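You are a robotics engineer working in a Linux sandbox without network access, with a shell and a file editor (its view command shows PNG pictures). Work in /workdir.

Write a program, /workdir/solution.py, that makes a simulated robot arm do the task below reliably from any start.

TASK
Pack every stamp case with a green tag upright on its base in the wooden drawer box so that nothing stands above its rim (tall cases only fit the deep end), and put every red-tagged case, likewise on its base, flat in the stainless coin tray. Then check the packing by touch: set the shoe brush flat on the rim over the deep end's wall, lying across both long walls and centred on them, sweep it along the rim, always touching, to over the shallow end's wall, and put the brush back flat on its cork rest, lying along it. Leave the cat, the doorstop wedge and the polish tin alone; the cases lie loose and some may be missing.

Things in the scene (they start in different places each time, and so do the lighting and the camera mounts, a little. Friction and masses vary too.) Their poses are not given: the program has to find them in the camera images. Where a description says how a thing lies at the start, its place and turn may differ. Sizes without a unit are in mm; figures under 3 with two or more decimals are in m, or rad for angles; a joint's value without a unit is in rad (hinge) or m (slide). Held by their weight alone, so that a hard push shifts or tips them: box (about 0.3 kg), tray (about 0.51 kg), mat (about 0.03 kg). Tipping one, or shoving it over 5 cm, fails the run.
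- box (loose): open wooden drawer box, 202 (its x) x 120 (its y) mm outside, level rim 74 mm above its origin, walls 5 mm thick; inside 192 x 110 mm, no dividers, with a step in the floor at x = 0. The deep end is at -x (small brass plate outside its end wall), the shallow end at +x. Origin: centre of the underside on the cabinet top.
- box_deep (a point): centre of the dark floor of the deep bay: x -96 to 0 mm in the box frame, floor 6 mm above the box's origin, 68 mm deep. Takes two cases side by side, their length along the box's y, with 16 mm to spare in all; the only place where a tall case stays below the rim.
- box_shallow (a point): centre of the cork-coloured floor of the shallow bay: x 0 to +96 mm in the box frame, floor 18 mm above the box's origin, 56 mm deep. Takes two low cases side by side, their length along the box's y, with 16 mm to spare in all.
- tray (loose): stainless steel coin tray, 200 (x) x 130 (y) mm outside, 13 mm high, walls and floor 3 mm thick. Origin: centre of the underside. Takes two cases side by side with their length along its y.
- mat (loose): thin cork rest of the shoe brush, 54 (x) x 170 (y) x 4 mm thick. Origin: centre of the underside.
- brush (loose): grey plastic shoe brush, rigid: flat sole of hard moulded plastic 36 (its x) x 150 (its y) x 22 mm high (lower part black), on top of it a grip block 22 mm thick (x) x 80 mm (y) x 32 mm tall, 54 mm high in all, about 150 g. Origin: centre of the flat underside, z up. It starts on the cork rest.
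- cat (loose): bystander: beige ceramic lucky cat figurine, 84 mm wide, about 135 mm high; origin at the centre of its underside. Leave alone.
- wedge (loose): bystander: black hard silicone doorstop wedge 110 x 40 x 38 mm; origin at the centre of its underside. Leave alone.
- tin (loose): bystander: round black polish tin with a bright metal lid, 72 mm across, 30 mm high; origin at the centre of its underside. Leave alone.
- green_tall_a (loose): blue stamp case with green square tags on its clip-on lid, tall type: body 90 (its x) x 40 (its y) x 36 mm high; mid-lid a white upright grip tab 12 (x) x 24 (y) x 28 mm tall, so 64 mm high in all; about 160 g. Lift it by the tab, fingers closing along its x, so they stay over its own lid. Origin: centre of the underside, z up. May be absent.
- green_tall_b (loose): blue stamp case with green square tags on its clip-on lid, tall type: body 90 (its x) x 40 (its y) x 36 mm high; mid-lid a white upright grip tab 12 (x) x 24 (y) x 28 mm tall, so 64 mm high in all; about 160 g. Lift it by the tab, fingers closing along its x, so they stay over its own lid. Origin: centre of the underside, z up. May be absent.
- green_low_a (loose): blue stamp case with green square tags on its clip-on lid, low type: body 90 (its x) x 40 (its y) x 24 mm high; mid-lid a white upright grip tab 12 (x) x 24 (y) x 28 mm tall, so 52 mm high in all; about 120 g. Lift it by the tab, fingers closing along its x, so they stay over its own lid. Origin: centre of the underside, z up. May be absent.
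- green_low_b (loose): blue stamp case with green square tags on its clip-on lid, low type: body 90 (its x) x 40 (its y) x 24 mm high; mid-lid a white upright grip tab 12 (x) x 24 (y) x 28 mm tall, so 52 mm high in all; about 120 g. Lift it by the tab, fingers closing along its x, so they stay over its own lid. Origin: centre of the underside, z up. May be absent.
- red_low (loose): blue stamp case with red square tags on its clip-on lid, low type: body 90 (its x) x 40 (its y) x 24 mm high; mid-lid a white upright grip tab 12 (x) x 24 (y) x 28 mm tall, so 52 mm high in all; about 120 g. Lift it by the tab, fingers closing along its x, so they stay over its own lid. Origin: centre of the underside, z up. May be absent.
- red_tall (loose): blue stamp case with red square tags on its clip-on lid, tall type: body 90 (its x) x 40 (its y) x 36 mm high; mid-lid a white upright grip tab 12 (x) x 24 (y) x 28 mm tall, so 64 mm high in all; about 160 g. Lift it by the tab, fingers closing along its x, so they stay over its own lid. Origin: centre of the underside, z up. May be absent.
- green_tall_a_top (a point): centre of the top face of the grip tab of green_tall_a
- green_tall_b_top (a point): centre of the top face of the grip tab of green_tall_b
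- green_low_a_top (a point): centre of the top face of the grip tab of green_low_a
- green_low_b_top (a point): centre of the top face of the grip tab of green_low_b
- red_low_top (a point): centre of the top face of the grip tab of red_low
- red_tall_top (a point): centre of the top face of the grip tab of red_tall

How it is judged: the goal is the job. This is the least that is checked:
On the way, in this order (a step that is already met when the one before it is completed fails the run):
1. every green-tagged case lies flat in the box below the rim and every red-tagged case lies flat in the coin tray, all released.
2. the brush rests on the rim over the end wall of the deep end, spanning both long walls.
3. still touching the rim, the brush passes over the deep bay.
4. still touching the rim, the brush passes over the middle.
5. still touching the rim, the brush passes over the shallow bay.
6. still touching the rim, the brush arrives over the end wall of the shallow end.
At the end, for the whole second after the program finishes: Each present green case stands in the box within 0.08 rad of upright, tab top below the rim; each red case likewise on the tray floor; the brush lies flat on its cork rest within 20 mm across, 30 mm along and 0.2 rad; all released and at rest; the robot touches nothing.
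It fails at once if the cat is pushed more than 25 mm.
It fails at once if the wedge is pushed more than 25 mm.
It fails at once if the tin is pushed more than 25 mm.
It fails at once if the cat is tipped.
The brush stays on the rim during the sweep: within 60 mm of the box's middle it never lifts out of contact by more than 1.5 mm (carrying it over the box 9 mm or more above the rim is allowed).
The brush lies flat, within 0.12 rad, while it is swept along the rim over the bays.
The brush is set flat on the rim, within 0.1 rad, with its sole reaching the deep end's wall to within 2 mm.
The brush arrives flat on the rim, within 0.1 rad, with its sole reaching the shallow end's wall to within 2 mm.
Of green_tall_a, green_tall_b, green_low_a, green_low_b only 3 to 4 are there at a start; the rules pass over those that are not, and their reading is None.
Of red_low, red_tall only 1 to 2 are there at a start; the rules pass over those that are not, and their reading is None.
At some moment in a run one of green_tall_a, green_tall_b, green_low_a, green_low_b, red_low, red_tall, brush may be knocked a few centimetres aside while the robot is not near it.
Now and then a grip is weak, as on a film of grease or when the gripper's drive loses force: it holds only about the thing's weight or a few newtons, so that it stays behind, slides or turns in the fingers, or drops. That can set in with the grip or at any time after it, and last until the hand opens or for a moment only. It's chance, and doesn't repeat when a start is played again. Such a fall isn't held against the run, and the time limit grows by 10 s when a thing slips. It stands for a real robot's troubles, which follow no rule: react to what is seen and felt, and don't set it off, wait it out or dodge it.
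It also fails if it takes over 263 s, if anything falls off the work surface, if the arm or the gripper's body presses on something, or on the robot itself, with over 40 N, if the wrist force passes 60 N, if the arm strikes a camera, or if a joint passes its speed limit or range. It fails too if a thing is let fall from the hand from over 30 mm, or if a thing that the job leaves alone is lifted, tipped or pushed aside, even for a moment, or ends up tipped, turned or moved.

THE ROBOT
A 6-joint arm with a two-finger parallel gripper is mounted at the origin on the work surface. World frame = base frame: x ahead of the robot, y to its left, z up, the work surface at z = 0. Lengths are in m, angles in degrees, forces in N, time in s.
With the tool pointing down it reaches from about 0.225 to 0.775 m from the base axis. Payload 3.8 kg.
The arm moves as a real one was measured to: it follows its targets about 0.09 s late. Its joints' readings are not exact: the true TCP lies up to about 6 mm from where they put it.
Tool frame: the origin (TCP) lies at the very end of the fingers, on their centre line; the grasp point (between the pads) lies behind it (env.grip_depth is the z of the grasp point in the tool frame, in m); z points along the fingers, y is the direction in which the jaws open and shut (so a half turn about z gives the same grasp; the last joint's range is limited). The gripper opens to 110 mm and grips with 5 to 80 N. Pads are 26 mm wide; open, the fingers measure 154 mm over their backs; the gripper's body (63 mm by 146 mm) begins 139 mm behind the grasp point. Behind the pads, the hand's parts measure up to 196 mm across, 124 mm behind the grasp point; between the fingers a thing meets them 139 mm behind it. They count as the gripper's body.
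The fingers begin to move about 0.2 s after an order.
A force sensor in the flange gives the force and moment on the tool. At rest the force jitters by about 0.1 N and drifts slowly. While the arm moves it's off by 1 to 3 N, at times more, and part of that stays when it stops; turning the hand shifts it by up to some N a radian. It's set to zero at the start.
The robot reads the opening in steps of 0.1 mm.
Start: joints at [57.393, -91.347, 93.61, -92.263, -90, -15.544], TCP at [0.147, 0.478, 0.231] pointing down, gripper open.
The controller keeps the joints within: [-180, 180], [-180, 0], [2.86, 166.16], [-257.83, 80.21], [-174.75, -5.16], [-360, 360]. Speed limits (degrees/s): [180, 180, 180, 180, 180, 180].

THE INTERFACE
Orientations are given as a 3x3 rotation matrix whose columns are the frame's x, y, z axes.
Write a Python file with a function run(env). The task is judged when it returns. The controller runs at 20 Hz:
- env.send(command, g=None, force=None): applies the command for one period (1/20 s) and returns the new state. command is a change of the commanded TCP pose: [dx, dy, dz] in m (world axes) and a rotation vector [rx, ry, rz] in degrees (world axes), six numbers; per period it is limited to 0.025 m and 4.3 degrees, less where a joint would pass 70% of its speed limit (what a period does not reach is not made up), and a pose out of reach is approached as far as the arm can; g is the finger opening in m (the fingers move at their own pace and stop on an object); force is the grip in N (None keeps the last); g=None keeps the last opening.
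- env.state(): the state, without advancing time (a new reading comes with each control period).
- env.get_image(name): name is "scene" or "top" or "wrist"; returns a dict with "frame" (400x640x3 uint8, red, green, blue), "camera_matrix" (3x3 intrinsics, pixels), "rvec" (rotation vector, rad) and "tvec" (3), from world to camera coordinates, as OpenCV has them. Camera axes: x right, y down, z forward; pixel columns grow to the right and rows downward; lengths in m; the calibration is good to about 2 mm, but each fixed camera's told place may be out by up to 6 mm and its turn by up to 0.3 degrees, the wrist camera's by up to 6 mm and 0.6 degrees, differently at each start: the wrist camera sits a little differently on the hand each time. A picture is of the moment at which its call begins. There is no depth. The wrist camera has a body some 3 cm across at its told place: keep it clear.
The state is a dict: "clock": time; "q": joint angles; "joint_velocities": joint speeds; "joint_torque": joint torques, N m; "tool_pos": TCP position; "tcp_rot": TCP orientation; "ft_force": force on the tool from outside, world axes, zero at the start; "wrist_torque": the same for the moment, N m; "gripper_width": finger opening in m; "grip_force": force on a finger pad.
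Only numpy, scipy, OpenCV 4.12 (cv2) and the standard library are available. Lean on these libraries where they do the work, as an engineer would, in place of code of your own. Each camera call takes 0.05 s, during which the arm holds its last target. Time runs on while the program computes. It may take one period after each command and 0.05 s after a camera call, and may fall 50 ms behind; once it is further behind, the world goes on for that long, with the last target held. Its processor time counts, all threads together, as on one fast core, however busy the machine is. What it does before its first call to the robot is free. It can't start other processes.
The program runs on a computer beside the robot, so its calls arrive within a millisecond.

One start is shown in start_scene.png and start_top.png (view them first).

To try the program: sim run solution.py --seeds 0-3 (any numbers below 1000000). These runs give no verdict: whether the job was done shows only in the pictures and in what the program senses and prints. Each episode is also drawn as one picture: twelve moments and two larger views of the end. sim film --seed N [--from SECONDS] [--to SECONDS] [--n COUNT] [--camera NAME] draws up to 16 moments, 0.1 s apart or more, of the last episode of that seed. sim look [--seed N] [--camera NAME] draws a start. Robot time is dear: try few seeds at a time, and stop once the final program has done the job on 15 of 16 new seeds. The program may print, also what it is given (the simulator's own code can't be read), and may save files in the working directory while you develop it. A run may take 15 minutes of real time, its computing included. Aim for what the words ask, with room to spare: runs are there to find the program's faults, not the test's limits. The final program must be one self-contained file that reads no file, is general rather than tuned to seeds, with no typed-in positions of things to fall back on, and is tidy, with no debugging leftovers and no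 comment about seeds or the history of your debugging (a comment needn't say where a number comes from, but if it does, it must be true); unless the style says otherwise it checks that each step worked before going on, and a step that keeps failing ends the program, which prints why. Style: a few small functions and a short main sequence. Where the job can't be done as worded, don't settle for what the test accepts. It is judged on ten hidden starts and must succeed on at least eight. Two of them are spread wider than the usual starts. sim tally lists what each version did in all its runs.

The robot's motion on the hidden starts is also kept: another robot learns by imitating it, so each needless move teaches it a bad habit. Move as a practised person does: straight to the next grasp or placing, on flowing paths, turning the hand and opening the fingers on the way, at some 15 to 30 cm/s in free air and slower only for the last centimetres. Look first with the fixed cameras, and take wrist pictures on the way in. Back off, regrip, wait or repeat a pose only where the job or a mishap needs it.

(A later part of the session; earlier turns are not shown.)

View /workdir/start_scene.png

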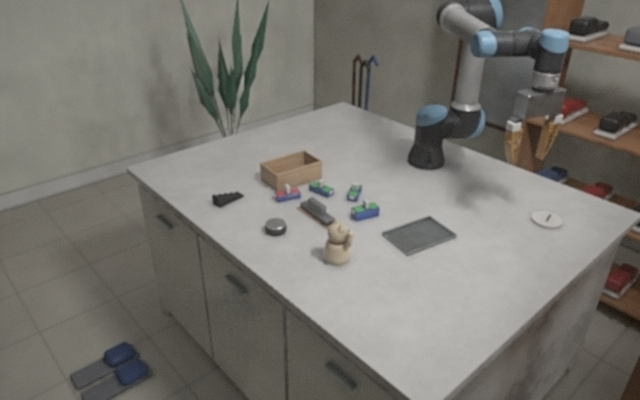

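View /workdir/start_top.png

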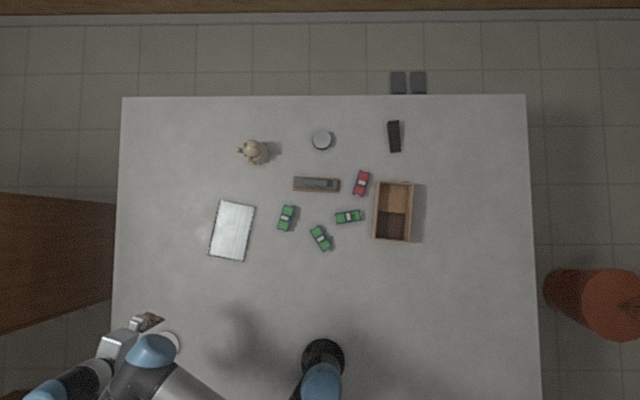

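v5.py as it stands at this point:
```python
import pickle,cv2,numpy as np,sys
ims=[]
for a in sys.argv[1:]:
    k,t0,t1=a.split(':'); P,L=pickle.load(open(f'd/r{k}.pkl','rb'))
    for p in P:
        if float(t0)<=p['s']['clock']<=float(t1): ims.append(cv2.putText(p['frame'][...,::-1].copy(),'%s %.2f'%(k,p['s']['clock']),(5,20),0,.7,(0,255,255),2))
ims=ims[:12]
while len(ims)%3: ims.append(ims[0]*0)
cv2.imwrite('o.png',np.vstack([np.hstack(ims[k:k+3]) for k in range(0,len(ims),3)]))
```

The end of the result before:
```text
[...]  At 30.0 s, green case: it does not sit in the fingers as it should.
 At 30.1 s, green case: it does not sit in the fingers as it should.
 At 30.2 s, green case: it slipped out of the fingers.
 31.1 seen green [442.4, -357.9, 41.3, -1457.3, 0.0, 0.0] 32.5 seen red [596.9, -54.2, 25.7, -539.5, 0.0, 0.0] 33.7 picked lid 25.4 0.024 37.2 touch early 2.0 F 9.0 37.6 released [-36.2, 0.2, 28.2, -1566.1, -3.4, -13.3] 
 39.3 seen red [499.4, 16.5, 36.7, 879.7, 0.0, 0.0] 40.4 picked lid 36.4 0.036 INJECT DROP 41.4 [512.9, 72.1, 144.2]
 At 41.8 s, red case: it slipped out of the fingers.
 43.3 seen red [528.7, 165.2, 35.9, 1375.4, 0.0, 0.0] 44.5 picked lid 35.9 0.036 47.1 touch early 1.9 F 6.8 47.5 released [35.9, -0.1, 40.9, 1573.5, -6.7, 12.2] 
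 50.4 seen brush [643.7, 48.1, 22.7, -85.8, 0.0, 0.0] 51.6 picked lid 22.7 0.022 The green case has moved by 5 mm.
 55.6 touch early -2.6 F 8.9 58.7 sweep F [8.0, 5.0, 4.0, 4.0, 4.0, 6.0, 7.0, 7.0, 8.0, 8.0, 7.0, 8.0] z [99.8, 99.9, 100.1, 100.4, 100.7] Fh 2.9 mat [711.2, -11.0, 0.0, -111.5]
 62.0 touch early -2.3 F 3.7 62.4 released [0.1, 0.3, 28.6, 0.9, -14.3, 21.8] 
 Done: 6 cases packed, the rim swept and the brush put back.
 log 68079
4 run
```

```bash
cd /workdir; grep -A12 "seed 6" out.txt | grep -E "hand|picked"; python3 v5.py 31586:6:11.2 31586:22:26.5; wc -l solution.py
```

View /workdir/o.png

```text
    3.4  picked lid 35.5 0.036 grip [-0.1, 0.0, -3.4]
    4.6  in hand [-0.3, 0.1, -2.3, -1574.7, -0.0, -0.0]
    8.2  picked lid 41.7 0.036 grip [-0.0, 0.0, -4.0]
    8.9  in hand [-0.3, 0.1, -2.7, -1573.4, 0.0, -0.0]
939 solution.py
```

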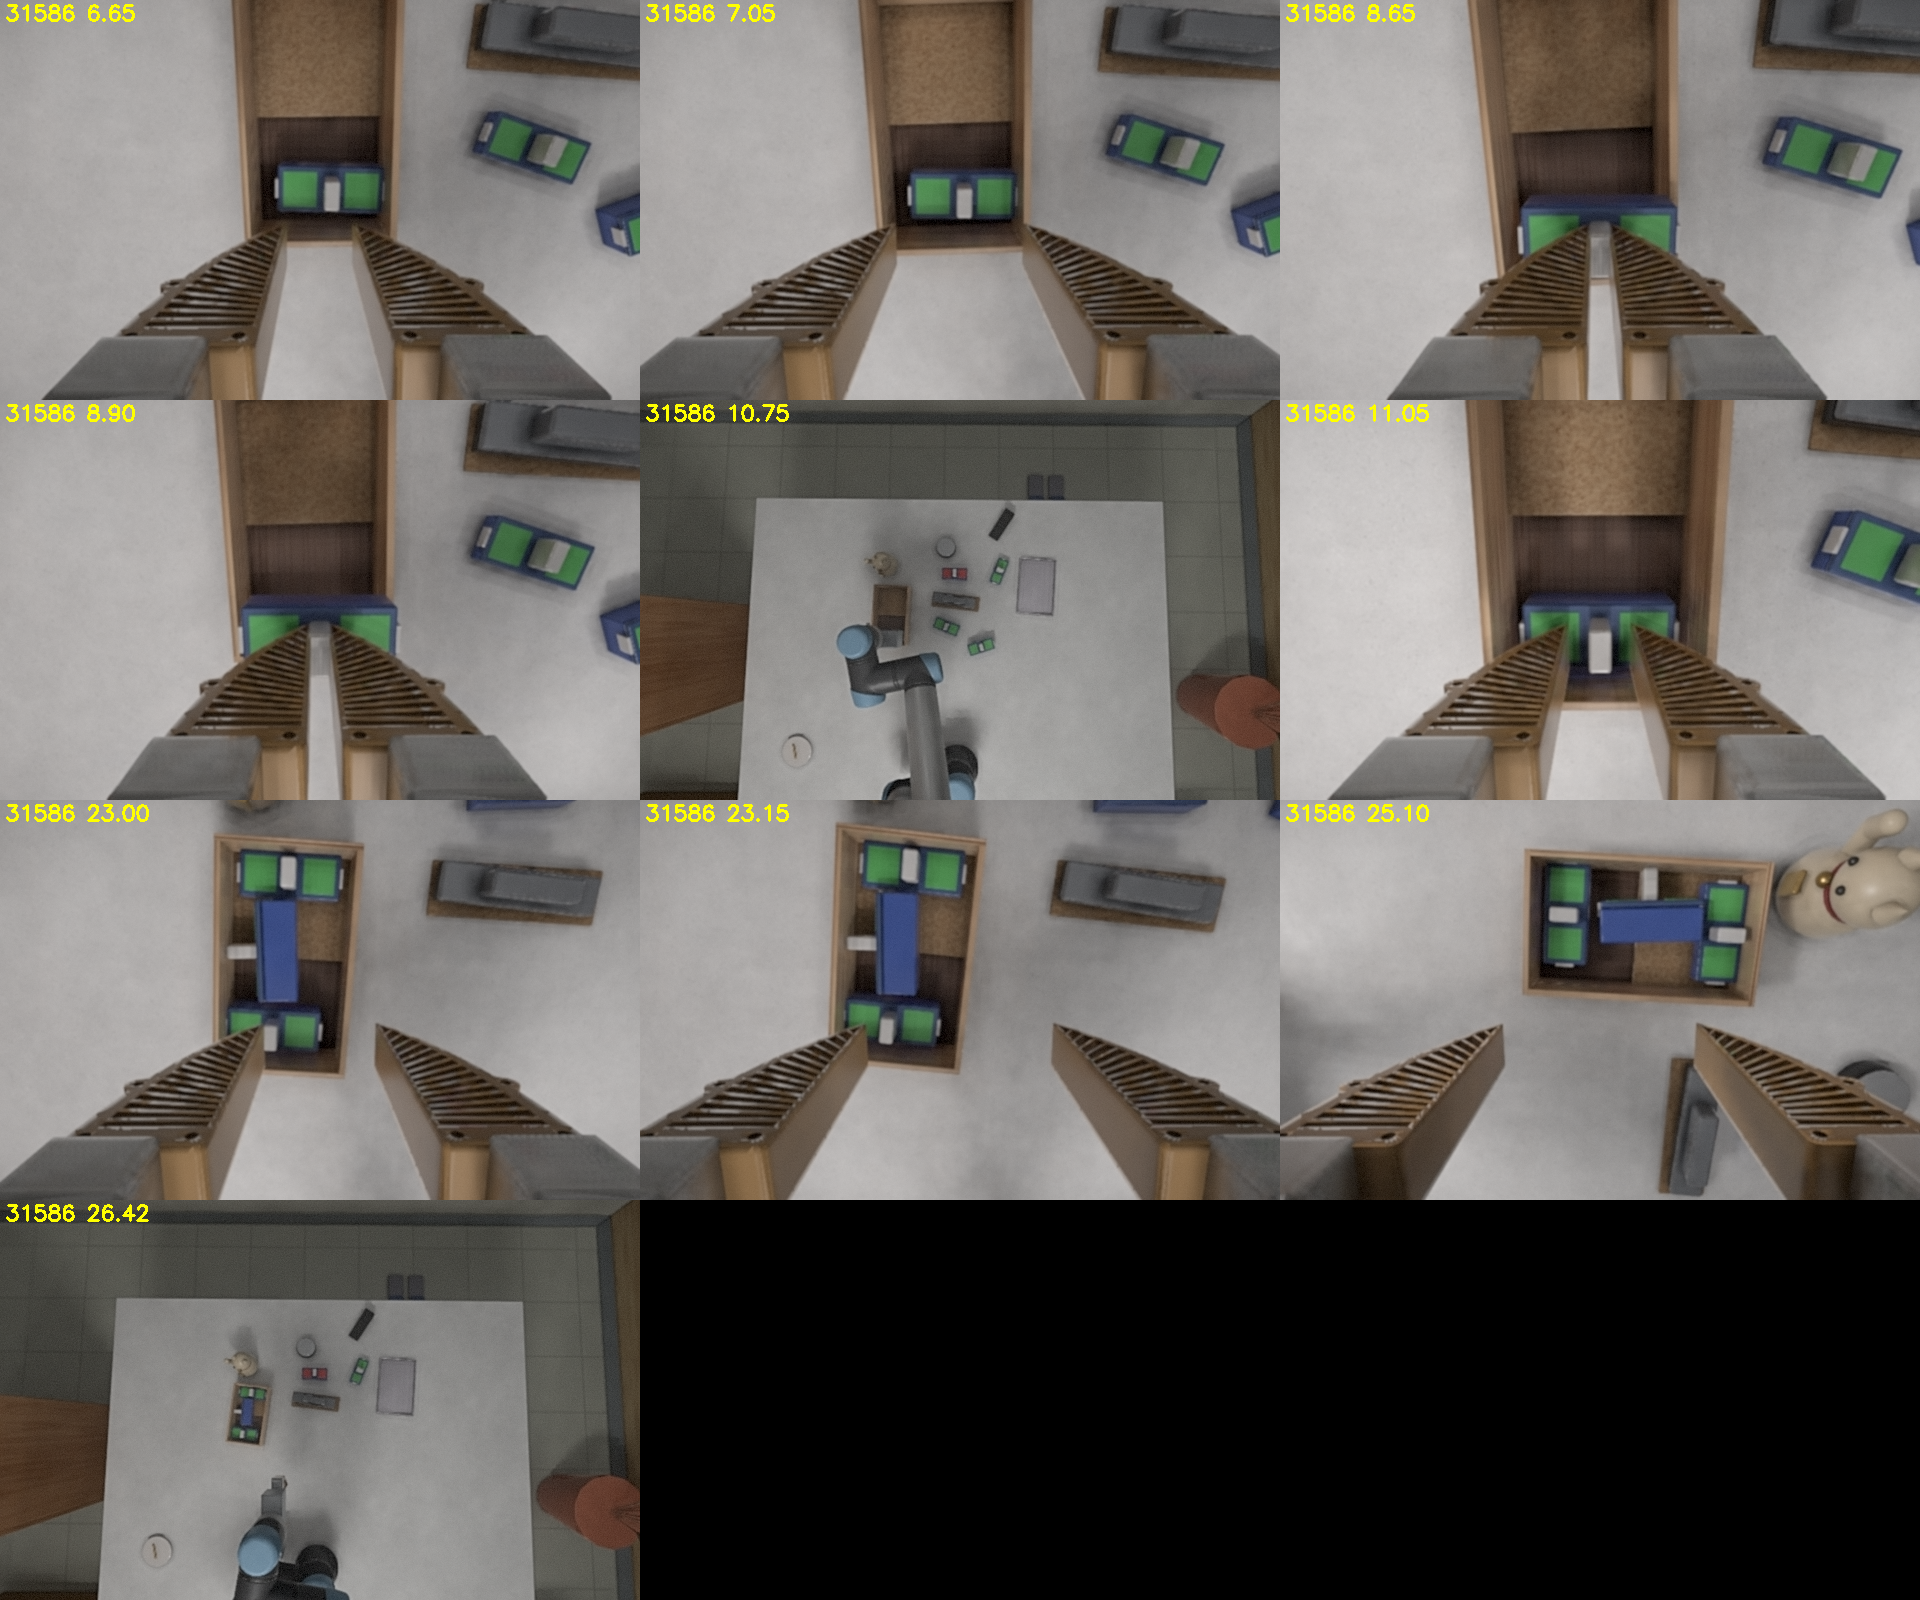

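```bash
cd /workdir; python3 - <<'E'
import pickle,numpy as np
P,L=pickle.load(open(f'd/r31586.pkl','rb'))
for l in L:
    if 8.8<l[0]['clock']<11.2: print(round(l[0]['clock'],2),(l[0]['tool_pos']*1e3).round(1),l[0]['ft_force'].round(1),np.round(l[1][2]*1e3,1))
E
```

```bash
cd /workdir; cat solution.py
```

```text
8.85 [455.9 227.5 137.1] [ 2.8 -6.6  0.4] 2.0
8.9 [454.  229.7 141.4] [ 2.9 -6.   0. ] 0.0
9.0 [450.3 233.3 143.8] [ 3.  -4.5 -1. ] -0.2
9.05 [449.5 234.1 143.8] [ 3.  -5.1 -1.3] -0.5
9.1 [448.9 234.5 143.5] [ 3.1 -5.4 -1.5] -0.8
9.15 [448.6 234.7 142.9] [ 2.8 -5.4 -1.3] -1.1
9.2 [448.5 234.8 142. ] [ 2.8 -5.9 -1.4] -1.4
9.25 [448.4 234.8 140.8] [ 2.9 -6.1 -0.7] -1.7
9.3 [448.3 234.8 139.2] [ 3.1 -6.1 -1.4] -2.0
9.35 [448.3 234.8 137.4] [ 3.3 -5.7 -1.5] -2.3
9.4 [448.3 234.8 135.3] [ 3.4 -5.9 -1.3] -2.6
9.45 [448.3 234.8 132.9] [ 2.8 -5.6 -1.2] -2.8
9.5 [448.3 234.8 130.3] [ 2.7 -5.8 -1.2] -3.0
9.55 [448.3 234.8 127.4] [ 2.9 -4.9 -0.4] -3.2
9.6 [448.3 234.8 124.3] [ 3.  -5.1 -0.7] -3.4
9.65 [448.3 234.8 121.1] [ 3.2 -4.9 -1.1] -3.6
9.7 [448.3 234.8 117.6] [ 2.8 -5.2 -1.2] -3.7
9.75 [448.3 234.8 114. ] [ 2.7 -5.9 -1.1] -3.8
9.8 [448.3 234.8 110.3] [ 2.9 -5.2 -0.5] -3.9
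9.85 [448.3 234.8 106.5] [ 2.3 -4.9 -1.3] -3.9
9.9 [448.3 234.8 102.6] [ 2.4 -4.3 -0.8] -4.0
9.95 [448.3 234.8  98.7] [ 2.4 -5.4 -1.7] -4.0
10.0 [448.3 234.8  94.7] [ 2.5 -4.6 -1.5] -3.9
10.05 [448.3 234.8  90.8] [ 2.8 -4.5 -0.4] -3.9
10.1 [448.3 234.8  86.8] [ 2.2 -4.9 -0.3] -3.8
10.15 [448.3 234.8  83. ] [ 3.  -5.4 -0.3] -3.7
10.2 [448.3 234.8  79.2] [ 2.9 -5.7 -0.9] -3.6
10.25 [448.3 234.8  75.6] [ 3.  -5.4 -1.1] -3.4
10.3 [448.2 234.8  72.1] [ 2.8 -5.5 -1.1] -3.2
10.35 [448.2 234.8  68.7] [ 2.  -5.  -1.5] -3.0
10.4 [448.2 234.8  65.5] [ 1.7 -5.4 -1.2] -2.8
10.45 [448.2 234.8  62.6] [ 2.5 -4.8 -1.4] -2.6
10.5 [448.2 234.8  59.8] [ 2.8 -4.6 -0.9] -2.3
10.55 [448.2 234.8  57.3] [ 2.9 -4.9 -1.1] -2.0
10.6 [448.2 234.8  55.1] [ 2.5 -5.4 -1. ] -1.7
10.65 [448.3 234.8  53.2] [ 2.4 -5.9 -1. ] -1.4
10.7 [448.2 234.8  51.5] [-0.7 -5.8 11.6] -1.1
10.75 [448.8 234.9  51.1] [-2.6 -6.5 21.2] 2.2
10.85 [448.6 234.9  51.6] [ 2.5 -5.2  1.1] 0.0
10.9 [448.5 234.9  51.6] [ 2.4 -5.3  0.8] 0.0
10.95 [448.5 234.8  51.6] [ 1.7 -5.3  0.4] 0.0
11.0 [448.4 234.8  51.6] [ 2.  -5.4  0.7] 0.0
11.05 [448.4 234.8  51.5] [ 1.8 -5.3  0.6] 0.0
11.15 [448.3 234.8  51.6] [ 2.1 -5.2 -0.3] 1.8
```

```text
"""Pack the stamp cases, sweep the box's rim with the shoe brush and put the brush back.

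The top camera finds everything to about a centimetre. The wrist camera, aligned on the fingers
in its own picture, then fits the known shapes on the way in. Setting down and sweeping go by touch.
"""
import copy
import itertools
from dataclasses import dataclass

import cv2
import numpy as np
from scipy.optimize import linear_sum_assignment
from scipy.spatial.transform import Rotation

cv2.setNumThreads(1)

# A pose is [x, y, z, yaw, pitch, roll] in m and rad; zero pitch and roll mean upright.
# Cases and the brush have their origin at the foot of their grip, the rest at their underside.
X, Y, Z, YAW, PITCH, ROLL = range(6)
LOW, TALL, TAB = 0.024, 0.036, 0.028
LID = (LOW + TALL) / 2
TAG, TAG_X = (0.0284, 0.0305), 0.0263  # the tags' size and place on the lid, as measured in wrist pictures
RIM, SOLE, MAT, CAT = 0.074, 0.022, 0.004, 0.135
AREA = (0.55, 0.0), (0.33, 0.6)  # centre and half size of the searched part of the work surface
DEEP = (-0.0707, 0.006), (-0.0253, 0.006)  # slots: x in the container, height of the floor
SHALLOW = (0.0700, 0.018), (0.0238, 0.018)
TRAY = tuple((x, 0.003) for x in (-0.036, 0.036, -0.069, 0.069))
END_WALL = 0.096

TIP_GAP = 0.004  # between the fingertips and the foot of the grip
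HOVER = 0.08  # of the fingertips over a thing, for the look before the grasp
CARRY = RIM + 0.03  # of the lowest point of hand and load, on the way
FAST, APPROACH, ENTER, SWEEP, CREEP = 0.32, 0.15, 0.08, 0.10, 0.010  # peak speeds, m/s
TURN = np.radians(70)  # peak turning speed per second
GRIP, TOUCH, BUMP, SNAG = 30.0, 3.5, 8.0, 9.0  # N
LOOK_OPENING, FINGER_ROOM = 0.078, 0.026  # to see a thing between the fingers; beside its grip
PERIOD = 0.05
TRIES = 4


class Mishap(Exception):
    """A step did not work, and may be tried again."""


class Failure(Exception):
    """The job cannot go on."""


# ---------------------------------------------------------------- geometry

def rotation(vector):
    return cv2.Rodrigues(np.array(vector, float))[0]


def axes(pose):
    return rotation([0, 0, pose[YAW]]) @ rotation([0, pose[PITCH], 0]) @ rotation([pose[ROLL], 0, 0])


def to_world(pose, points):
    return np.asarray(points) @ axes(pose).T + pose[:3]


def make_pose(position, rot):
    return np.r_[position, Rotation.from_matrix(rot).as_euler("ZYX")]


def compose(frame, local):
    return make_pose(to_world(frame, local[:3]), axes(frame) @ axes(local))


def relative(frame, pose):
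    """A pose as seen from a frame."""
    return make_pose((pose[:3] - frame[:3]) @ axes(frame), axes(frame).T @ axes(pose))


def upright(x=0.0, y=0.0, z=0.0, yaw=0.0):
    return np.array([x, y, z, yaw, 0.0, 0.0])


def distance(a, b):
    return np.hypot(a[X] - b[X], a[Y] - b[Y])


def tilt(pose):
    return np.arccos(np.clip(axes(pose)[2, 2], -1, 1))


def block(length, width, bottom, top, x=0.0):
    """The eight corners of a cuboid."""
    return np.array(list(itertools.product((x - length / 2, x + length / 2), (-width / 2, width / 2), (bottom, top))))


def fingers(opening):
    """The two fingers as wedges in the hand's frame: origin at the TCP, z up, jaws along y."""
    section = ((0, 0), (0.0003, 0), (0, 0.14), (0.052, 0.14))
    return [np.array([(x, side * (opening / 2 + y), z) for x in (-0.013, 0.013) for y, z in section])
            for side in (-1, 1)]


# ---------------------------------------------------------------- colours, with the work surface at (1, 1, 1)

@dataclass(frozen=True)
class Colour:
    """A colour told by a difference of channels, which shadows on the grey surface do not have."""
    weights: tuple
    start: float
    full: float

    def linear(self, rgb):
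        return rgb @ np.float32(self.weights)

    def __call__(self, rgb):
        share = self.linear(rgb) / (rgb @ np.float32([1, 1, 1]) + 0.15)
        return np.clip((share - self.start) / (self.full - self.start), 0, 1)


GREEN = Colour((-0.6, 1, -0.4), 0.07, 0.17)
RED = Colour((1, -1.9, 0.9), 0.11, 0.24)
BROWN = Colour((0.8, 0.2, -1), 0.02, 0.11)
BEIGE = Colour((0.8, 0.2, -1), 0.01, 0.06)
BLUISH = Colour((-0.7, -0.3, 1), -0.003, 0.018)
TAGS = {"green": GREEN, "red": RED}


def bright(rgb):
    return np.clip(np.minimum(rgb[..., 0], rgb[..., 1]), 0, 1)


def grey(rgb):
    """The brush's plastic: darker and a little bluer than the work surface."""
    return 0.65 * (1 - BROWN(rgb)) * np.clip((1.2 - rgb[..., 1]) / 0.6, 0, 1) + 0.35 * BLUISH(rgb)


def finger_colour(rgb):
    return 1 - rgb[..., 2] + BROWN.linear(rgb)


def parts(kind):
    """A thing's convex parts, each with the colour inside its outline (None: it only hides others)."""
    if kind in TAGS:
        return [(block(*TAG, 0, 0, x), TAGS[kind]) for x in (-TAG_X, TAG_X)] + [(block(0.012, 0.024, 0, TAB), None)]
    if kind == "brush":
        return [(block(0.036, 0.15, -0.008, 0), grey), (block(0.022, 0.08, 0, 0.032), None)]
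    if kind == "box":
        step = np.array([(0, -0.035, 0.018), (0, 0.035, 0.018)])
        return [(block(0.202, 0.12, 0, RIM), BROWN), (step, bright)]
    return [(block(0.054, 0.17, 0, MAT), BROWN)]


# ---------------------------------------------------------------- pictures

class View:
    """A picture with its camera's pose and the bodies known to block the sight."""

    def __init__(self, image, table=np.s_[:280:6, ::6]):
        self.frame, self.matrix = image["frame"], image["camera_matrix"]
        self.rot, self.shift = rotation(image["rvec"]), np.array(image["tvec"], float)
        self.blockers, self.hand = [], None
        pixels = self.frame[table].reshape(-1, 3) + np.float32(0.5)
        saturation = np.ptp(pixels, axis=1) / pixels.max(axis=1)
        pixels = pixels[saturation <= max(0.12, np.percentile(saturation, 15))]
        tints = np.sort(pixels / pixels[:, 1:2], axis=0)
        tint = tints[len(tints) // 3:-len(tints) // 3].mean(axis=0)
        self.surface = np.float32(tint * np.percentile(pixels[:, 1], 60))

    def project(self, points):
        p = (points @ self.rot.T + self.shift) @ self.matrix.T
        return p[..., :2] / p[..., 2:]

    def colours(self, pixels):
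        return cv2.remap(self.frame, pixels.astype(np.float32), None, cv2.INTER_LINEAR,
                         borderMode=cv2.BORDER_REPLICATE) / self.surface

    def visible(self, points, bodies=()):
        """Which points lie in the picture and well clear of the blockers and of the given bodies."""
        mask = np.zeros(self.frame.shape[:2], np.uint8)
        mask[4:-4, 4:-4] = 1
        for body in [*self.blockers, *bodies]:
            hull = cv2.convexHull(self.project(body).round().astype(np.int32))
            cv2.fillConvexPoly(mask, hull, 0)
            cv2.polylines(mask, [hull], True, 0, 5)
        rows, columns = np.clip(self.project(points)[:, ::-1], 0, np.array(mask.shape) - 1).astype(int).T
        return mask[rows, columns] > 0


class Plan:
    """A window of the work surface in plan view, for searching over places and turns."""

    def __init__(self, view, centre, half, margin, step=0.004):
        self.view, self.step, self.pad = view, step, int(margin / step) + 1
        self.origin = np.array(centre[:2]) - half
        self.size = (2 * np.broadcast_to(half, 2) / step).astype(int) + 1

    def place(self, cell):
        return self.origin + (np.array(cell) - self.pad) * self.step

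    def rgb(self, z):
        view, corner = self.view, [*self.place((0, 0)), z]
        warp = view.matrix @ np.c_[view.rot[:, :2] * self.step, view.rot @ corner + view.shift]
        return cv2.warpPerspective(view.frame, warp, tuple(self.size + 2 * self.pad), borderValue=view.surface.tolist(),
                                   flags=cv2.INTER_LINEAR | cv2.WARP_INVERSE_MAP) / view.surface

    def blur(self, layer, width):
        return cv2.GaussianBlur(np.float32(layer), (0, 0), width / self.step)

    def search(self, cues, turn_step=6):
        """Candidates (score, pose), best first. A cue is a layer and the thing's points at which it should be 1."""
        yaws, scores = np.radians(np.arange(-90, 90, turn_step)), []
        for yaw in yaws:
            turn, score = rotation([0, 0, yaw])[:2, :2].T / self.step, 1.0
            for layer, points in cues:
                shifts = np.rint(points @ turn).astype(int) + self.pad
                score = score * sum(layer[j:j + self.size[1], i:i + self.size[0]] for i, j in shifts) / len(shifts)
            scores.append(score)
        scores = np.array(scores)
        best = scores.max(axis=0)
        rows, columns = np.nonzero((best == cv2.dilate(best, np.ones((7, 7)))) & (best > 0.002))
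        found = [(best[j, i], upright(*(self.origin + self.step * np.array([i, j])), 0, yaws[scores[:, j, i].argmax()]))
                 for j, i in zip(rows, columns)]
        return sorted(found, key=lambda candidate: -candidate[0])


def grid(xs, ys):
    return np.array(list(itertools.product(xs, ys)), float)


def find_cases(view, kind, centre, half, z):
    """Poses of the cases of one colour with their lids near height z: two tags with a white tab between."""
    plan = Plan(view, centre, half, 0.04)
    tag = plan.blur(TAGS[kind](plan.rgb(z)), 0.005)
    tab = plan.blur(0.3 + 0.7 * bright(plan.rgb(z + 0.025)), 0.003)
    found, taken = [], []
    for score, pose in plan.search([(tag, grid([-TAG_X], [0])), (tag, grid([TAG_X], [0])),
                                    (1 - tag, grid([0], [0])), (tab, grid([0], [-0.005, 0.005]))], 7.5):
        tags = to_world(pose, [(-TAG_X, 0, 0), (TAG_X, 0, 0)])
        if score > 0.1 and all(distance(a, b) > 0.022 for a in tags for b in taken):
            found.append(pose + upright(z=z))
            taken.extend(tags)
    return found


def find_brush(view, centre, half, z, least=0.005):
    """The likeliest poses of the brush: a grey bar with edges all round, whose tint, if any, tells it from shadows."""
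    plan = Plan(view, centre, half, 0.085, 0.003)
    rgb = plan.rgb(z)
    dark, tint = plan.blur(grey(rgb), 0.001), plan.blur(BLUISH(rgb), 0.002)
    edge = np.clip(0.2 + cv2.morphologyEx(rgb, cv2.MORPH_GRADIENT, np.ones((3, 3))).sum(axis=2) / 0.3, 0, 1)
    around = np.r_[grid([-0.024, 0.024], [-0.06, 0, 0.06]), grid([0], [-0.08, 0.08])]
    cues = [(1 - 0.8 * tint, around), (1 - 0.7 * dark, around), (edge, grid([-0.008, 0.008], [-0.075, 0.075]))]
    for side in (-1, 1):
        cues += [(0.2 + 0.8 * tint, grid([-0.007, 0.007], side * np.array([0.03, 0.066]))),
                 (dark, grid([0.013 * side], [-0.069, -0.03, 0.03, 0.069])),
                 (edge, grid([0.018 * side], [-0.065, -0.03, 0, 0.03, 0.065]))]
    found = plan.search(cues, 5)[:3]
    return [pose + upright(z=z) for score, pose in found if score > max(least, found[0][0] / 2)]


def find_mat(view, centre, half):
    """The cork rest, by the border that shows even with the brush on it."""
    plan = Plan(view, centre, half, 0.11, 0.005)
    rgb = plan.rgb(MAT)
    cork = plan.blur(BEIGE(rgb) * (1 - RED(rgb)) * (1 - GREEN(rgb)), 0.003)
    dark = plan.blur(np.clip((0.95 - rgb[..., 1]) / 0.35, 0, 1), 0.002)
    cues = [(cork, np.r_[grid([-0.022, 0.022], [-0.07, -0.025, 0.025, 0.07]), grid([0], [-0.08, 0.08])])]
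    cues += [(dark, grid([-0.017, 0.017], ys)) for ys in ([-0.075, -0.05], [0], [0.05, 0.075])]
    cues += [(np.clip(1 - cork - 0.5 * dark, 0, 1), grid([x], [-0.06, 0, 0.06])) for x in (-0.04, 0.04)]
    cues += [(1 - 0.5 * dark, grid([0], [-0.097, 0.097]))]
    return [pose for score, pose in plan.search(cues)[:1] if score > 0.03]


def find_tray(view):
    """The tray: a rectangle of colourless edges around a plain floor."""
    plan = Plan(view, *AREA, 0.125, 0.005)
    rgb, square = plan.rgb(0.01), np.ones((3, 3))
    edge = np.clip(cv2.morphologyEx(np.log(rgb[..., 1] + 0.05), cv2.MORPH_GRADIENT, square) / 0.2, 0, 1)
    edge = plan.blur(edge * (1 - cv2.dilate(BROWN(rgb), square)), 0.004)
    cues = [(edge, grid([-0.07, -0.025, 0.025, 0.07], [y])) for y in (-0.063, 0.063)]
    cues += [(edge, grid([x], [-0.04, 0, 0.04])) for x in (-0.098, 0.098)]
    cues += [(1 - 0.7 * edge, grid([-0.06, 0, 0.06], [-0.03, 0.03]))]
    return [pose for score, pose in plan.search(cues, 4)[:1] if score > 0.1]


def find_box(view):
    """The brown patch of the box's size, with the dark floor at its -x."""
    plan = Plan(view, *AREA, 0.0)
    brown = BROWN(plan.rgb(0.06))
    for threshold in (0.35, 0.2, 0.55, 0.1, 0.75):
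        patches = cv2.morphologyEx(np.uint8(plan.blur(brown, 0.003) > threshold), cv2.MORPH_OPEN, np.ones((11, 11)))
        for contour in cv2.findContours(patches, cv2.RETR_EXTERNAL, cv2.CHAIN_APPROX_SIMPLE)[0]:
            centre, size, angle = cv2.minAreaRect(contour)
            if 0.11 < min(size) * plan.step < 0.17 and 0.185 < max(size) * plan.step < 0.235:
                pose = upright(*plan.place(centre), 0, np.radians(angle + 90 * (size[1] > size[0])))
                floors = to_world(pose, [block(0.04, 0.04, 0.012, 0.012, x) for x in (-0.05, 0.05)])
                back, front = view.colours(view.project(floors)).mean(axis=(1, 2))
                pose[YAW] += np.pi * (back > front)
                return [fit_thing(view, "box", pose, [0.01, 0.01, 0, 0.1, 0, 0], (6, 4, 3))[0]]
    return []


def find_cat(view, box):
    """The largest beige patch outside the box."""
    plan = Plan(view, *AREA, 0.0)
    rgb = plan.rgb(0.07)
    beige = np.float32(BEIGE(rgb) * (1 - RED(rgb)) * (1 - GREEN(rgb)) * bright(1.5 * rgb))
    outline = (to_world(box, block(0.225, 0.17, 0, 0))[:, :2] - plan.place((0, 0))) / plan.step
    cv2.fillConvexPoly(beige, cv2.convexHull(np.int32(outline)), 0)
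    _, score, _, cell = cv2.minMaxLoc(plan.blur(beige, 0.022))
    return [upright(*plan.place(cell))] if score > 0.15 else []


# ---------------------------------------------------------------- fitting shapes to edges

def outline_samples(view, shape):
    """Points along each part's outline, as weights on the corners, with outward normals and part numbers."""
    pixels = view.project(np.vstack([corners for corners, _ in shape]))
    weights, normals, owners, first = [], [], [], 0
    for number, (corners, colour) in enumerate(shape):
        hull = first + cv2.convexHull(np.float32(pixels[first:first + len(corners)]), returnPoints=False).ravel()
        sides = zip(hull, np.roll(hull, -1)) if len(corners) > 2 else [(first, first + 1)]
        for a, b in sides if colour else ():
            along = pixels[b] - pixels[a]
            length = np.hypot(*along) + 1e-9
            for share in np.arange(4, length - 3, max(3.5, length / 24)) / length:
                weights.append(np.bincount([a, b], [1 - share, share], len(pixels)))
                normals.append((along[1] / length, -along[0] / length))
                owners.append(number)
        first += len(corners)
    return np.reshape(weights, (-1, len(pixels))), np.reshape(normals, (-1, 2)), np.array(owners)


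def edge_offsets(view, pixels, normals, colour, reach):
< truncated lines 332-608 >
...t is not None) and all(np.linalg.norm((pose - other)[:3]) > 0.025 for other in others):
                    best, best_match = pose, match
                if best_match > (0.9 if thing.astray else 0.7):
                    return best
        return best

    def check_grip(self, thing, view):
        """Measure how the thing sits in the fingers."""
        expected, sway = compose(view.hand, thing.grip), 0.05 if thing is self.brush else 0
        pose, match = fit_thing(view, thing.kind, expected, [0.003, 0.003, 0.008, 0.02, 0, sway], (12, 6, 4, 3))
        if match < 0.45:
            raise Mishap("it does not sit in the fingers as it should")
        if tilt(relative(expected, pose)) < 0.06:
            pose[PITCH:] = expected[PITCH:]
        thing.grip = relative(view.hand, pose)
        view.blockers.append(thing.body(pose))

    def measure_box(self, view):
        """Fit the box anew, moving the cases in it along; False if the view does not show it."""
        inside = [case for case in self.cases if case.packed and case.kind == "green"]
        view = copy.copy(view)
        view.blockers = view.blockers + [case.body(case.pose) for case in inside]
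        close, wide = (0.002, (6, 4, 3)), (0.01, (24, 10, 4, 3))
        for spread, reaches in (close, wide) if self.box_measured else (wide,):
            pose, match = fit_thing(view, "box", self.box, [spread, spread, 0.003, 8 * spread, 0, 0], reaches)
            if match > (0.8 if spread == close[0] else 0.55):
                for case in inside:
                    case.pose = compose(self.standing(pose), relative(self.frame("box"), case.pose))
                self.box, self.box_measured = pose, True
                return True
        return False

    def check_packed(self, view):
        """Check the cases in the box that a wrist view shows."""
        for case in self.cases:
            tags = to_world(case.pose, block(2 * TAG_X, 0.01, 0, 0))
            if case.packed and case.kind == "green" and view.visible(tags).all():
                pose = self.locate(case, view, 0.032)
                if pose is not None and distance(pose, case.pose) > 0.004:
                    self.note_move(case, pose, 0.001)

    def measure_mat(self, view):
        view.blockers.append(self.brush.body(self.brush.pose))
        for guess in [self.mat] + find_mat(view, self.mat, 0.08):
            pose, match = fit_thing(view, "mat", guess, [0.006, 0.006, 0.002, 0.08, 0, 0])
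            if match > 0.65:
                self.mat = pose
                return

    def container(self, thing):
        """The name of what the thing belongs in or on, and the slots there that suit it."""
        if thing.kind == "green":
            return "box", DEEP if thing.height == TALL else SHALLOW
        return ("tray", TRAY) if thing.kind == "red" else ("mat", ((0.0, MAT),))

    def frame(self, name):
        return self.standing(getattr(self, name))

    def footprint(self, thing, name):
        """The least and greatest (x, y) of the thing in a container's frame."""
        corners = thing.body(relative(self.frame(name), thing.pose))[:, :2]
        return corners.min(axis=0), corners.max(axis=0)

    def free_slot(self, thing):
        """The thing's pose in the frame of its container. Cases that take up its room must be packed again."""
        name, slots = self.container(thing)
        others = {case: self.footprint(case, name) for case in self.cases if case is not thing}
        for x, floor in slots:
            in_the_way = [case for case, (low, high) in others.items()
                          if np.all(low < (x + 0.0215, 0.048)) and np.all(high > (x - 0.0215, -0.048))]
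            if not in_the_way:
                return upright(x, 0, floor + thing.height, 0 if thing is self.brush else np.pi / 2)
        for case in in_the_way:
            case.packed, case.astray = False, True
        raise Mishap("there is no free place for it")

    def in_place(self, thing, accuracy=0.002):
        """Whether the thing stands flat where it belongs, and leaves room for a case still to come beside it."""
        name, slots = self.container(thing)
        pose, (low, high) = relative(self.frame(name), thing.pose), self.footprint(thing, name)
        left, right, side = {"mat": (-0.027, 0.027, 0.088), "tray": (-0.095, 0.095, 0.062),
                             "box": (-0.097, 0.001, 0.058) if slots is DEEP else (-0.008, 0.097, 0.058)}[name]
        inside = np.all(low + accuracy > (left, -side)) and np.all(high - accuracy < (right, side))
        flat = tilt(pose) < 0.15 and abs(pose[Z] - slots[0][1] - thing.height) < 0.006
        tidy = any(x - 0.0235 < low[X] and high[X] < x + 0.0235 for x, _ in slots)
        awaited = name == "box" and any(case is not thing and case.kind == "green" and not case.packed
                                        and case.height in (0, thing.height) for case in self.cases)
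        return inside and flat and (tidy or not awaited)


# ---------------------------------------------------------------- steps

def travel(cell, goal, load=None, within=0.0, opening=None):
    """Rise and cross to over the goal, high enough to clear the box and, if it is on the way, the cat."""
    arm = cell.arm
    start, turn = arm.goal.copy(), arm.turn_to(goal)
    body = load.body(load.grip) if load else block(0.03, 0.14, 0, 0)
    below, size = -body[:, Z].min(), np.abs(body[:, :2]).max(axis=0)
    path = [upright(*(start + share * (goal - start))[:3], start[YAW] + share * turn) for share in np.linspace(0, 1, 15)]
    gaps = [np.linalg.norm(np.maximum(np.abs(relative(pose, cell.cat)[:2]) - size, 0)) for pose in path]
    past_cat = min(gaps) < min(0.075, gaps[0] - 0.003, gaps[-1] - 0.003)
    level = max(goal[Z], below + (CAT + 0.03 if past_cat else CARRY))
    if start[Z] < level - 0.005:
        arm.aim(start, z=level)
        arm.follow(0.028)
    arm.opening = opening or arm.opening
    arm.aim(goal, z=level)
    if past_cat:
        arm.follow(0.02)
        arm.aim(goal, z=max(goal[Z], below + CARRY))
    arm.follow(within)


def approach(cell, thing, may_stay):
    """Go over the thing and find it with the wrist camera on arriving; returns that view."""
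    arm, high, misses = cell.arm, thing.astray, 0
    for _ in range(2 * TRIES):
        over = upright(*thing.pose[:3], thing.pose[YAW] + np.pi / 2 * (misses == 2))
        goal = arm.holding(over, upright(z=-HOVER * (1 + high), yaw=np.pi / 2))
        travel(cell, goal, within=0.005 if misses else 0.02, opening=0.11 if high else LOOK_OPENING)
        view = cell.wrist()
        pose = cell.locate(thing, view, 0.13 if high else 0.09)
        if pose is None:
            thing.astray, high, misses = True, True, misses + 1
            if misses > 2:
                break
            continue
        if not thing.height and not thing.astray:
            cell.register(thing, pose)
        thing.pose = upright(*pose[:4]) if tilt(pose) < 0.1 else pose
        if not high and distance(pose, goal) < 0.025 or may_stay and thing.height and cell.in_place(thing):
            return view
        high, misses = False, 0
    step_aside(cell)
    raise Mishap("the wrist camera does not find it")


def step_aside(cell):
    """Clear the top camera's sight and look at the whole table."""
    goal = cell.arm.goal.copy()
    goal[:3] = *(0.27 * goal[:2] / np.hypot(*goal[:2])), 0.2
    travel(cell, goal)
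    cell.survey()


def pick(cell, thing):
    """Grip the thing that the hand has just arrived over."""
    arm, zero = cell.arm, cell.arm.zero()
    grasp = arm.holding(thing.pose, upright(z=-TIP_GAP, yaw=np.pi / 2))
    arm.opening = thing.thickness + FINGER_ROOM
    arm.aim(compose(grasp, upright(z=(arm.goal[Z] - grasp[Z]) / np.cos(tilt(grasp)))))
    arm.aim(grasp, APPROACH)
    if not arm.follow(0.001, zero + BUMP) and arm.goal[Z] > grasp[Z] + 0.008:
        raise Mishap("the fingers met something on the way down")
    arm.opening = 0.0
    arm.step()
    arm.step()
    if not thing.height:
        measure_height(cell, thing)
    for _ in range(30):
        before = arm.width()
        arm.step()
        if arm.width() < thing.thickness + 0.004 and before - arm.width() < 0.0004:
            break
    if abs(arm.width() - thing.thickness) > 0.005:
        raise Mishap(f"the fingers closed to {arm.width() * 1000:.0f} mm")
    seen = relative(arm.pose(), thing.pose)
    thing.grip = upright(seen[X], 0, seen[Z], np.copysign(np.pi / 2, seen[YAW]))
    thing.home = cell.standing(thing.pose) if thing.home is None else thing.home
    thing.packed, thing.astray, thing.stuck, arm.held_width = False, False, 0, arm.width()


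def measure_height(cell, case):
    """Tell tall from low by the lid's height, seen once more from close up before the fingers move."""
    pose, match = fit_thing(cell.wrist(), case.kind, case.pose, [0.003, 0.003, 0.004, 0.03, 0, 0], (6, 4, 3))
    if match > 0.65:
        case.pose = (case.pose + pose) / 2
    case.height = TALL if case.pose[Z] - cell.standing(pose)[Z] > LID else LOW
    cell.levels.append(case.pose[Z] - case.height)


def set_down(cell, thing, name, spot):
    """Carry the thing to spot(thing) on the box, tray or mat and lower it until it touches; returns the zero of force."""
    arm, box = cell.arm, name == "box"

    def goal():
        return arm.holding(compose(cell.frame(name), spot(thing)), thing.grip)

    travel(cell, goal(), thing, within=0.07)
    if box:
        view = cell.wrist()
        view.blockers.append(thing.body(compose(view.hand, thing.grip)))
        if cell.measure_box(view):
            cell.check_packed(view)
        arm.aim(goal(), z=arm.goal[Z])
    arm.follow(0.003 if box else 0.015)
    view = cell.wrist()
    cell.check_grip(thing, view)
    if box:
        if not cell.measure_box(view):
            raise Mishap("the wrist camera does not find the box")
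        cell.check_packed(view)
    final = goal()
    zero = arm.touch_down(final, ENTER if box else APPROACH)
    early = arm.goal[Z] - final[Z]
    if abs(early) > 0.0075:
        raise Mishap(f"it touched down {early * 1000:+.0f} mm from the expected height")
    return zero


def release(cell, thing):
    """Open the fingers, surveying the table meanwhile, and see how the thing stands."""
    arm = cell.arm
    thing.pose, thing.grip = compose(arm.pose(), thing.grip), None
    arm.held_width, arm.opening = None, thing.thickness + FINGER_ROOM
    arm.step()
    thing.packed = True
    cell.survey()
    thing.packed = False
    for _ in range(30):
        if arm.width() > arm.opening - 0.006:
            break
        arm.step()
    pose, match = fit_thing(cell.wrist(), thing.kind, thing.pose, [0.003, 0.003, 0.003, 0.04, 0.03, 0.05], (10, 6, 4, 3))
    if match < 0.35:
        raise Mishap("it moved on being let go")
    thing.pose = pose


def take(cell, thing, may_stay=False):
    """Have the thing in the hand; False if it turns out to lie where it belongs and may stay there."""
    if thing.grip is None:
        view = approach(cell, thing, may_stay)
        if may_stay and thing.height and cell.in_place(thing):
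            return False
        pick(cell, thing)
        if thing is cell.brush and distance(thing.pose, cell.mat) < 0.12:
            cell.measure_mat(view)
    return True


def put_away(cell, thing):
    """Put a case in its slot, or the brush on its rest."""
    if take(cell, thing, may_stay=True):
        set_down(cell, thing, cell.container(thing)[0], cell.free_slot)
        release(cell, thing)
    if not cell.in_place(thing):
        raise Mishap("it does not stand flat in its place")
    thing.packed, thing.astray = True, False


def sweep_rim(cell, brush):
    """Slide the brush from the deep end to the shallow end, pressing lightly and feeling for anything proud."""
    def deep_end(_):
        if not all(case.packed for case in cell.cases):
            raise Mishap("a case has to be packed again first")
        return upright(-END_WALL, 0, RIM + SOLE)

    arm = cell.arm
    take(cell, brush)
    zero = set_down(cell, brush, "box", deep_end)
    start, drag = arm.goal.copy(), arm.state["ft_force"][:2]
    arm.aim(arm.holding(compose(cell.box, upright(END_WALL)), brush.grip), SWEEP, z=start[Z])
    arm.goal[Z] -= 0.0003
    while arm.strokes:
        press = arm.forces[-1] - zero
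        arm.goal[Z] += np.clip(2e-5 * (press - np.clip(press, 4.0, 6.5)), -0.0002, 0.0005)
        arm.step()
        if arm.goal[Z] > start[Z] + 0.005 or np.linalg.norm(arm.state["ft_force"][:2] - drag) > SNAG:
            arm.halt()
            arm.aim(start, SWEEP)
            arm.follow()
            for case in cell.cases:
                if case.kind == "green":
                    case.packed, case.astray = False, True
            raise Mishap("it met something standing above the rim")
    cell.swept = True


def park(cell, thing):
    """Put the thing back where it came from, to grip it afresh."""
    home = cell.frame("mat") + upright(z=MAT) if thing is cell.brush else thing.home
    goal = cell.arm.holding(home + upright(z=thing.height), thing.grip)
    travel(cell, goal, thing, within=0.005)
    cell.arm.touch_down(goal, ENTER)
    release(cell, thing)


def recover(cell, thing, mishap):
    """Stop, and note where the thing may be now if it is not in the hand."""
    arm = cell.arm
    print(f"At {arm.state['clock']:.1f} s, {thing}: {mishap}.")
    thing.mishaps, thing.stuck = thing.mishaps + 1, thing.stuck + 1
    if thing.mishaps > TRIES:
        raise Failure(f"the {thing} went wrong {thing.mishaps} times")
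    arm.halt()
    if not arm.held_width:
        if thing.grip is not None:
            thing.pose = cell.standing(compose(arm.trail[-6], thing.grip)) + upright(z=thing.height)
        thing.grip, thing.astray, arm.opening = None, True, thing.thickness + FINGER_ROOM
        for _ in range(8):
            arm.step()


def next_step(cell):
    """What to do now, and with which thing; None when the job is done."""
    brush, loose = cell.brush, [case for case in cell.cases if not case.packed]
    for thing in loose + [brush]:
        if thing.grip is not None and thing.stuck > 1:
            return park, thing
    if loose and brush.grip is None:
        cell.swept = False
        return put_away, min(loose, key=lambda c: (c.grip is None, not c.astray, c.kind, distance(c.pose, cell.arm.goal)))
    if not loose and not cell.swept:
        return sweep_rim, brush
    return None if brush.packed else (put_away, brush)


def run(env):
    try:
        cell = Cell(env)
        while todo := next_step(cell):
            step, thing = todo
            try:
                step(cell, thing)
            except Mishap as mishap:
                recover(cell, thing, mishap)
        cell.arm.aim(cell.arm.goal + upright(z=0.07))
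        cell.arm.follow()
        print(f"Done: {len(cell.cases)} cases packed, the rim swept and the brush put back.")
    except Failure as failure:
        print(f"Stopped: {failure}.")
```

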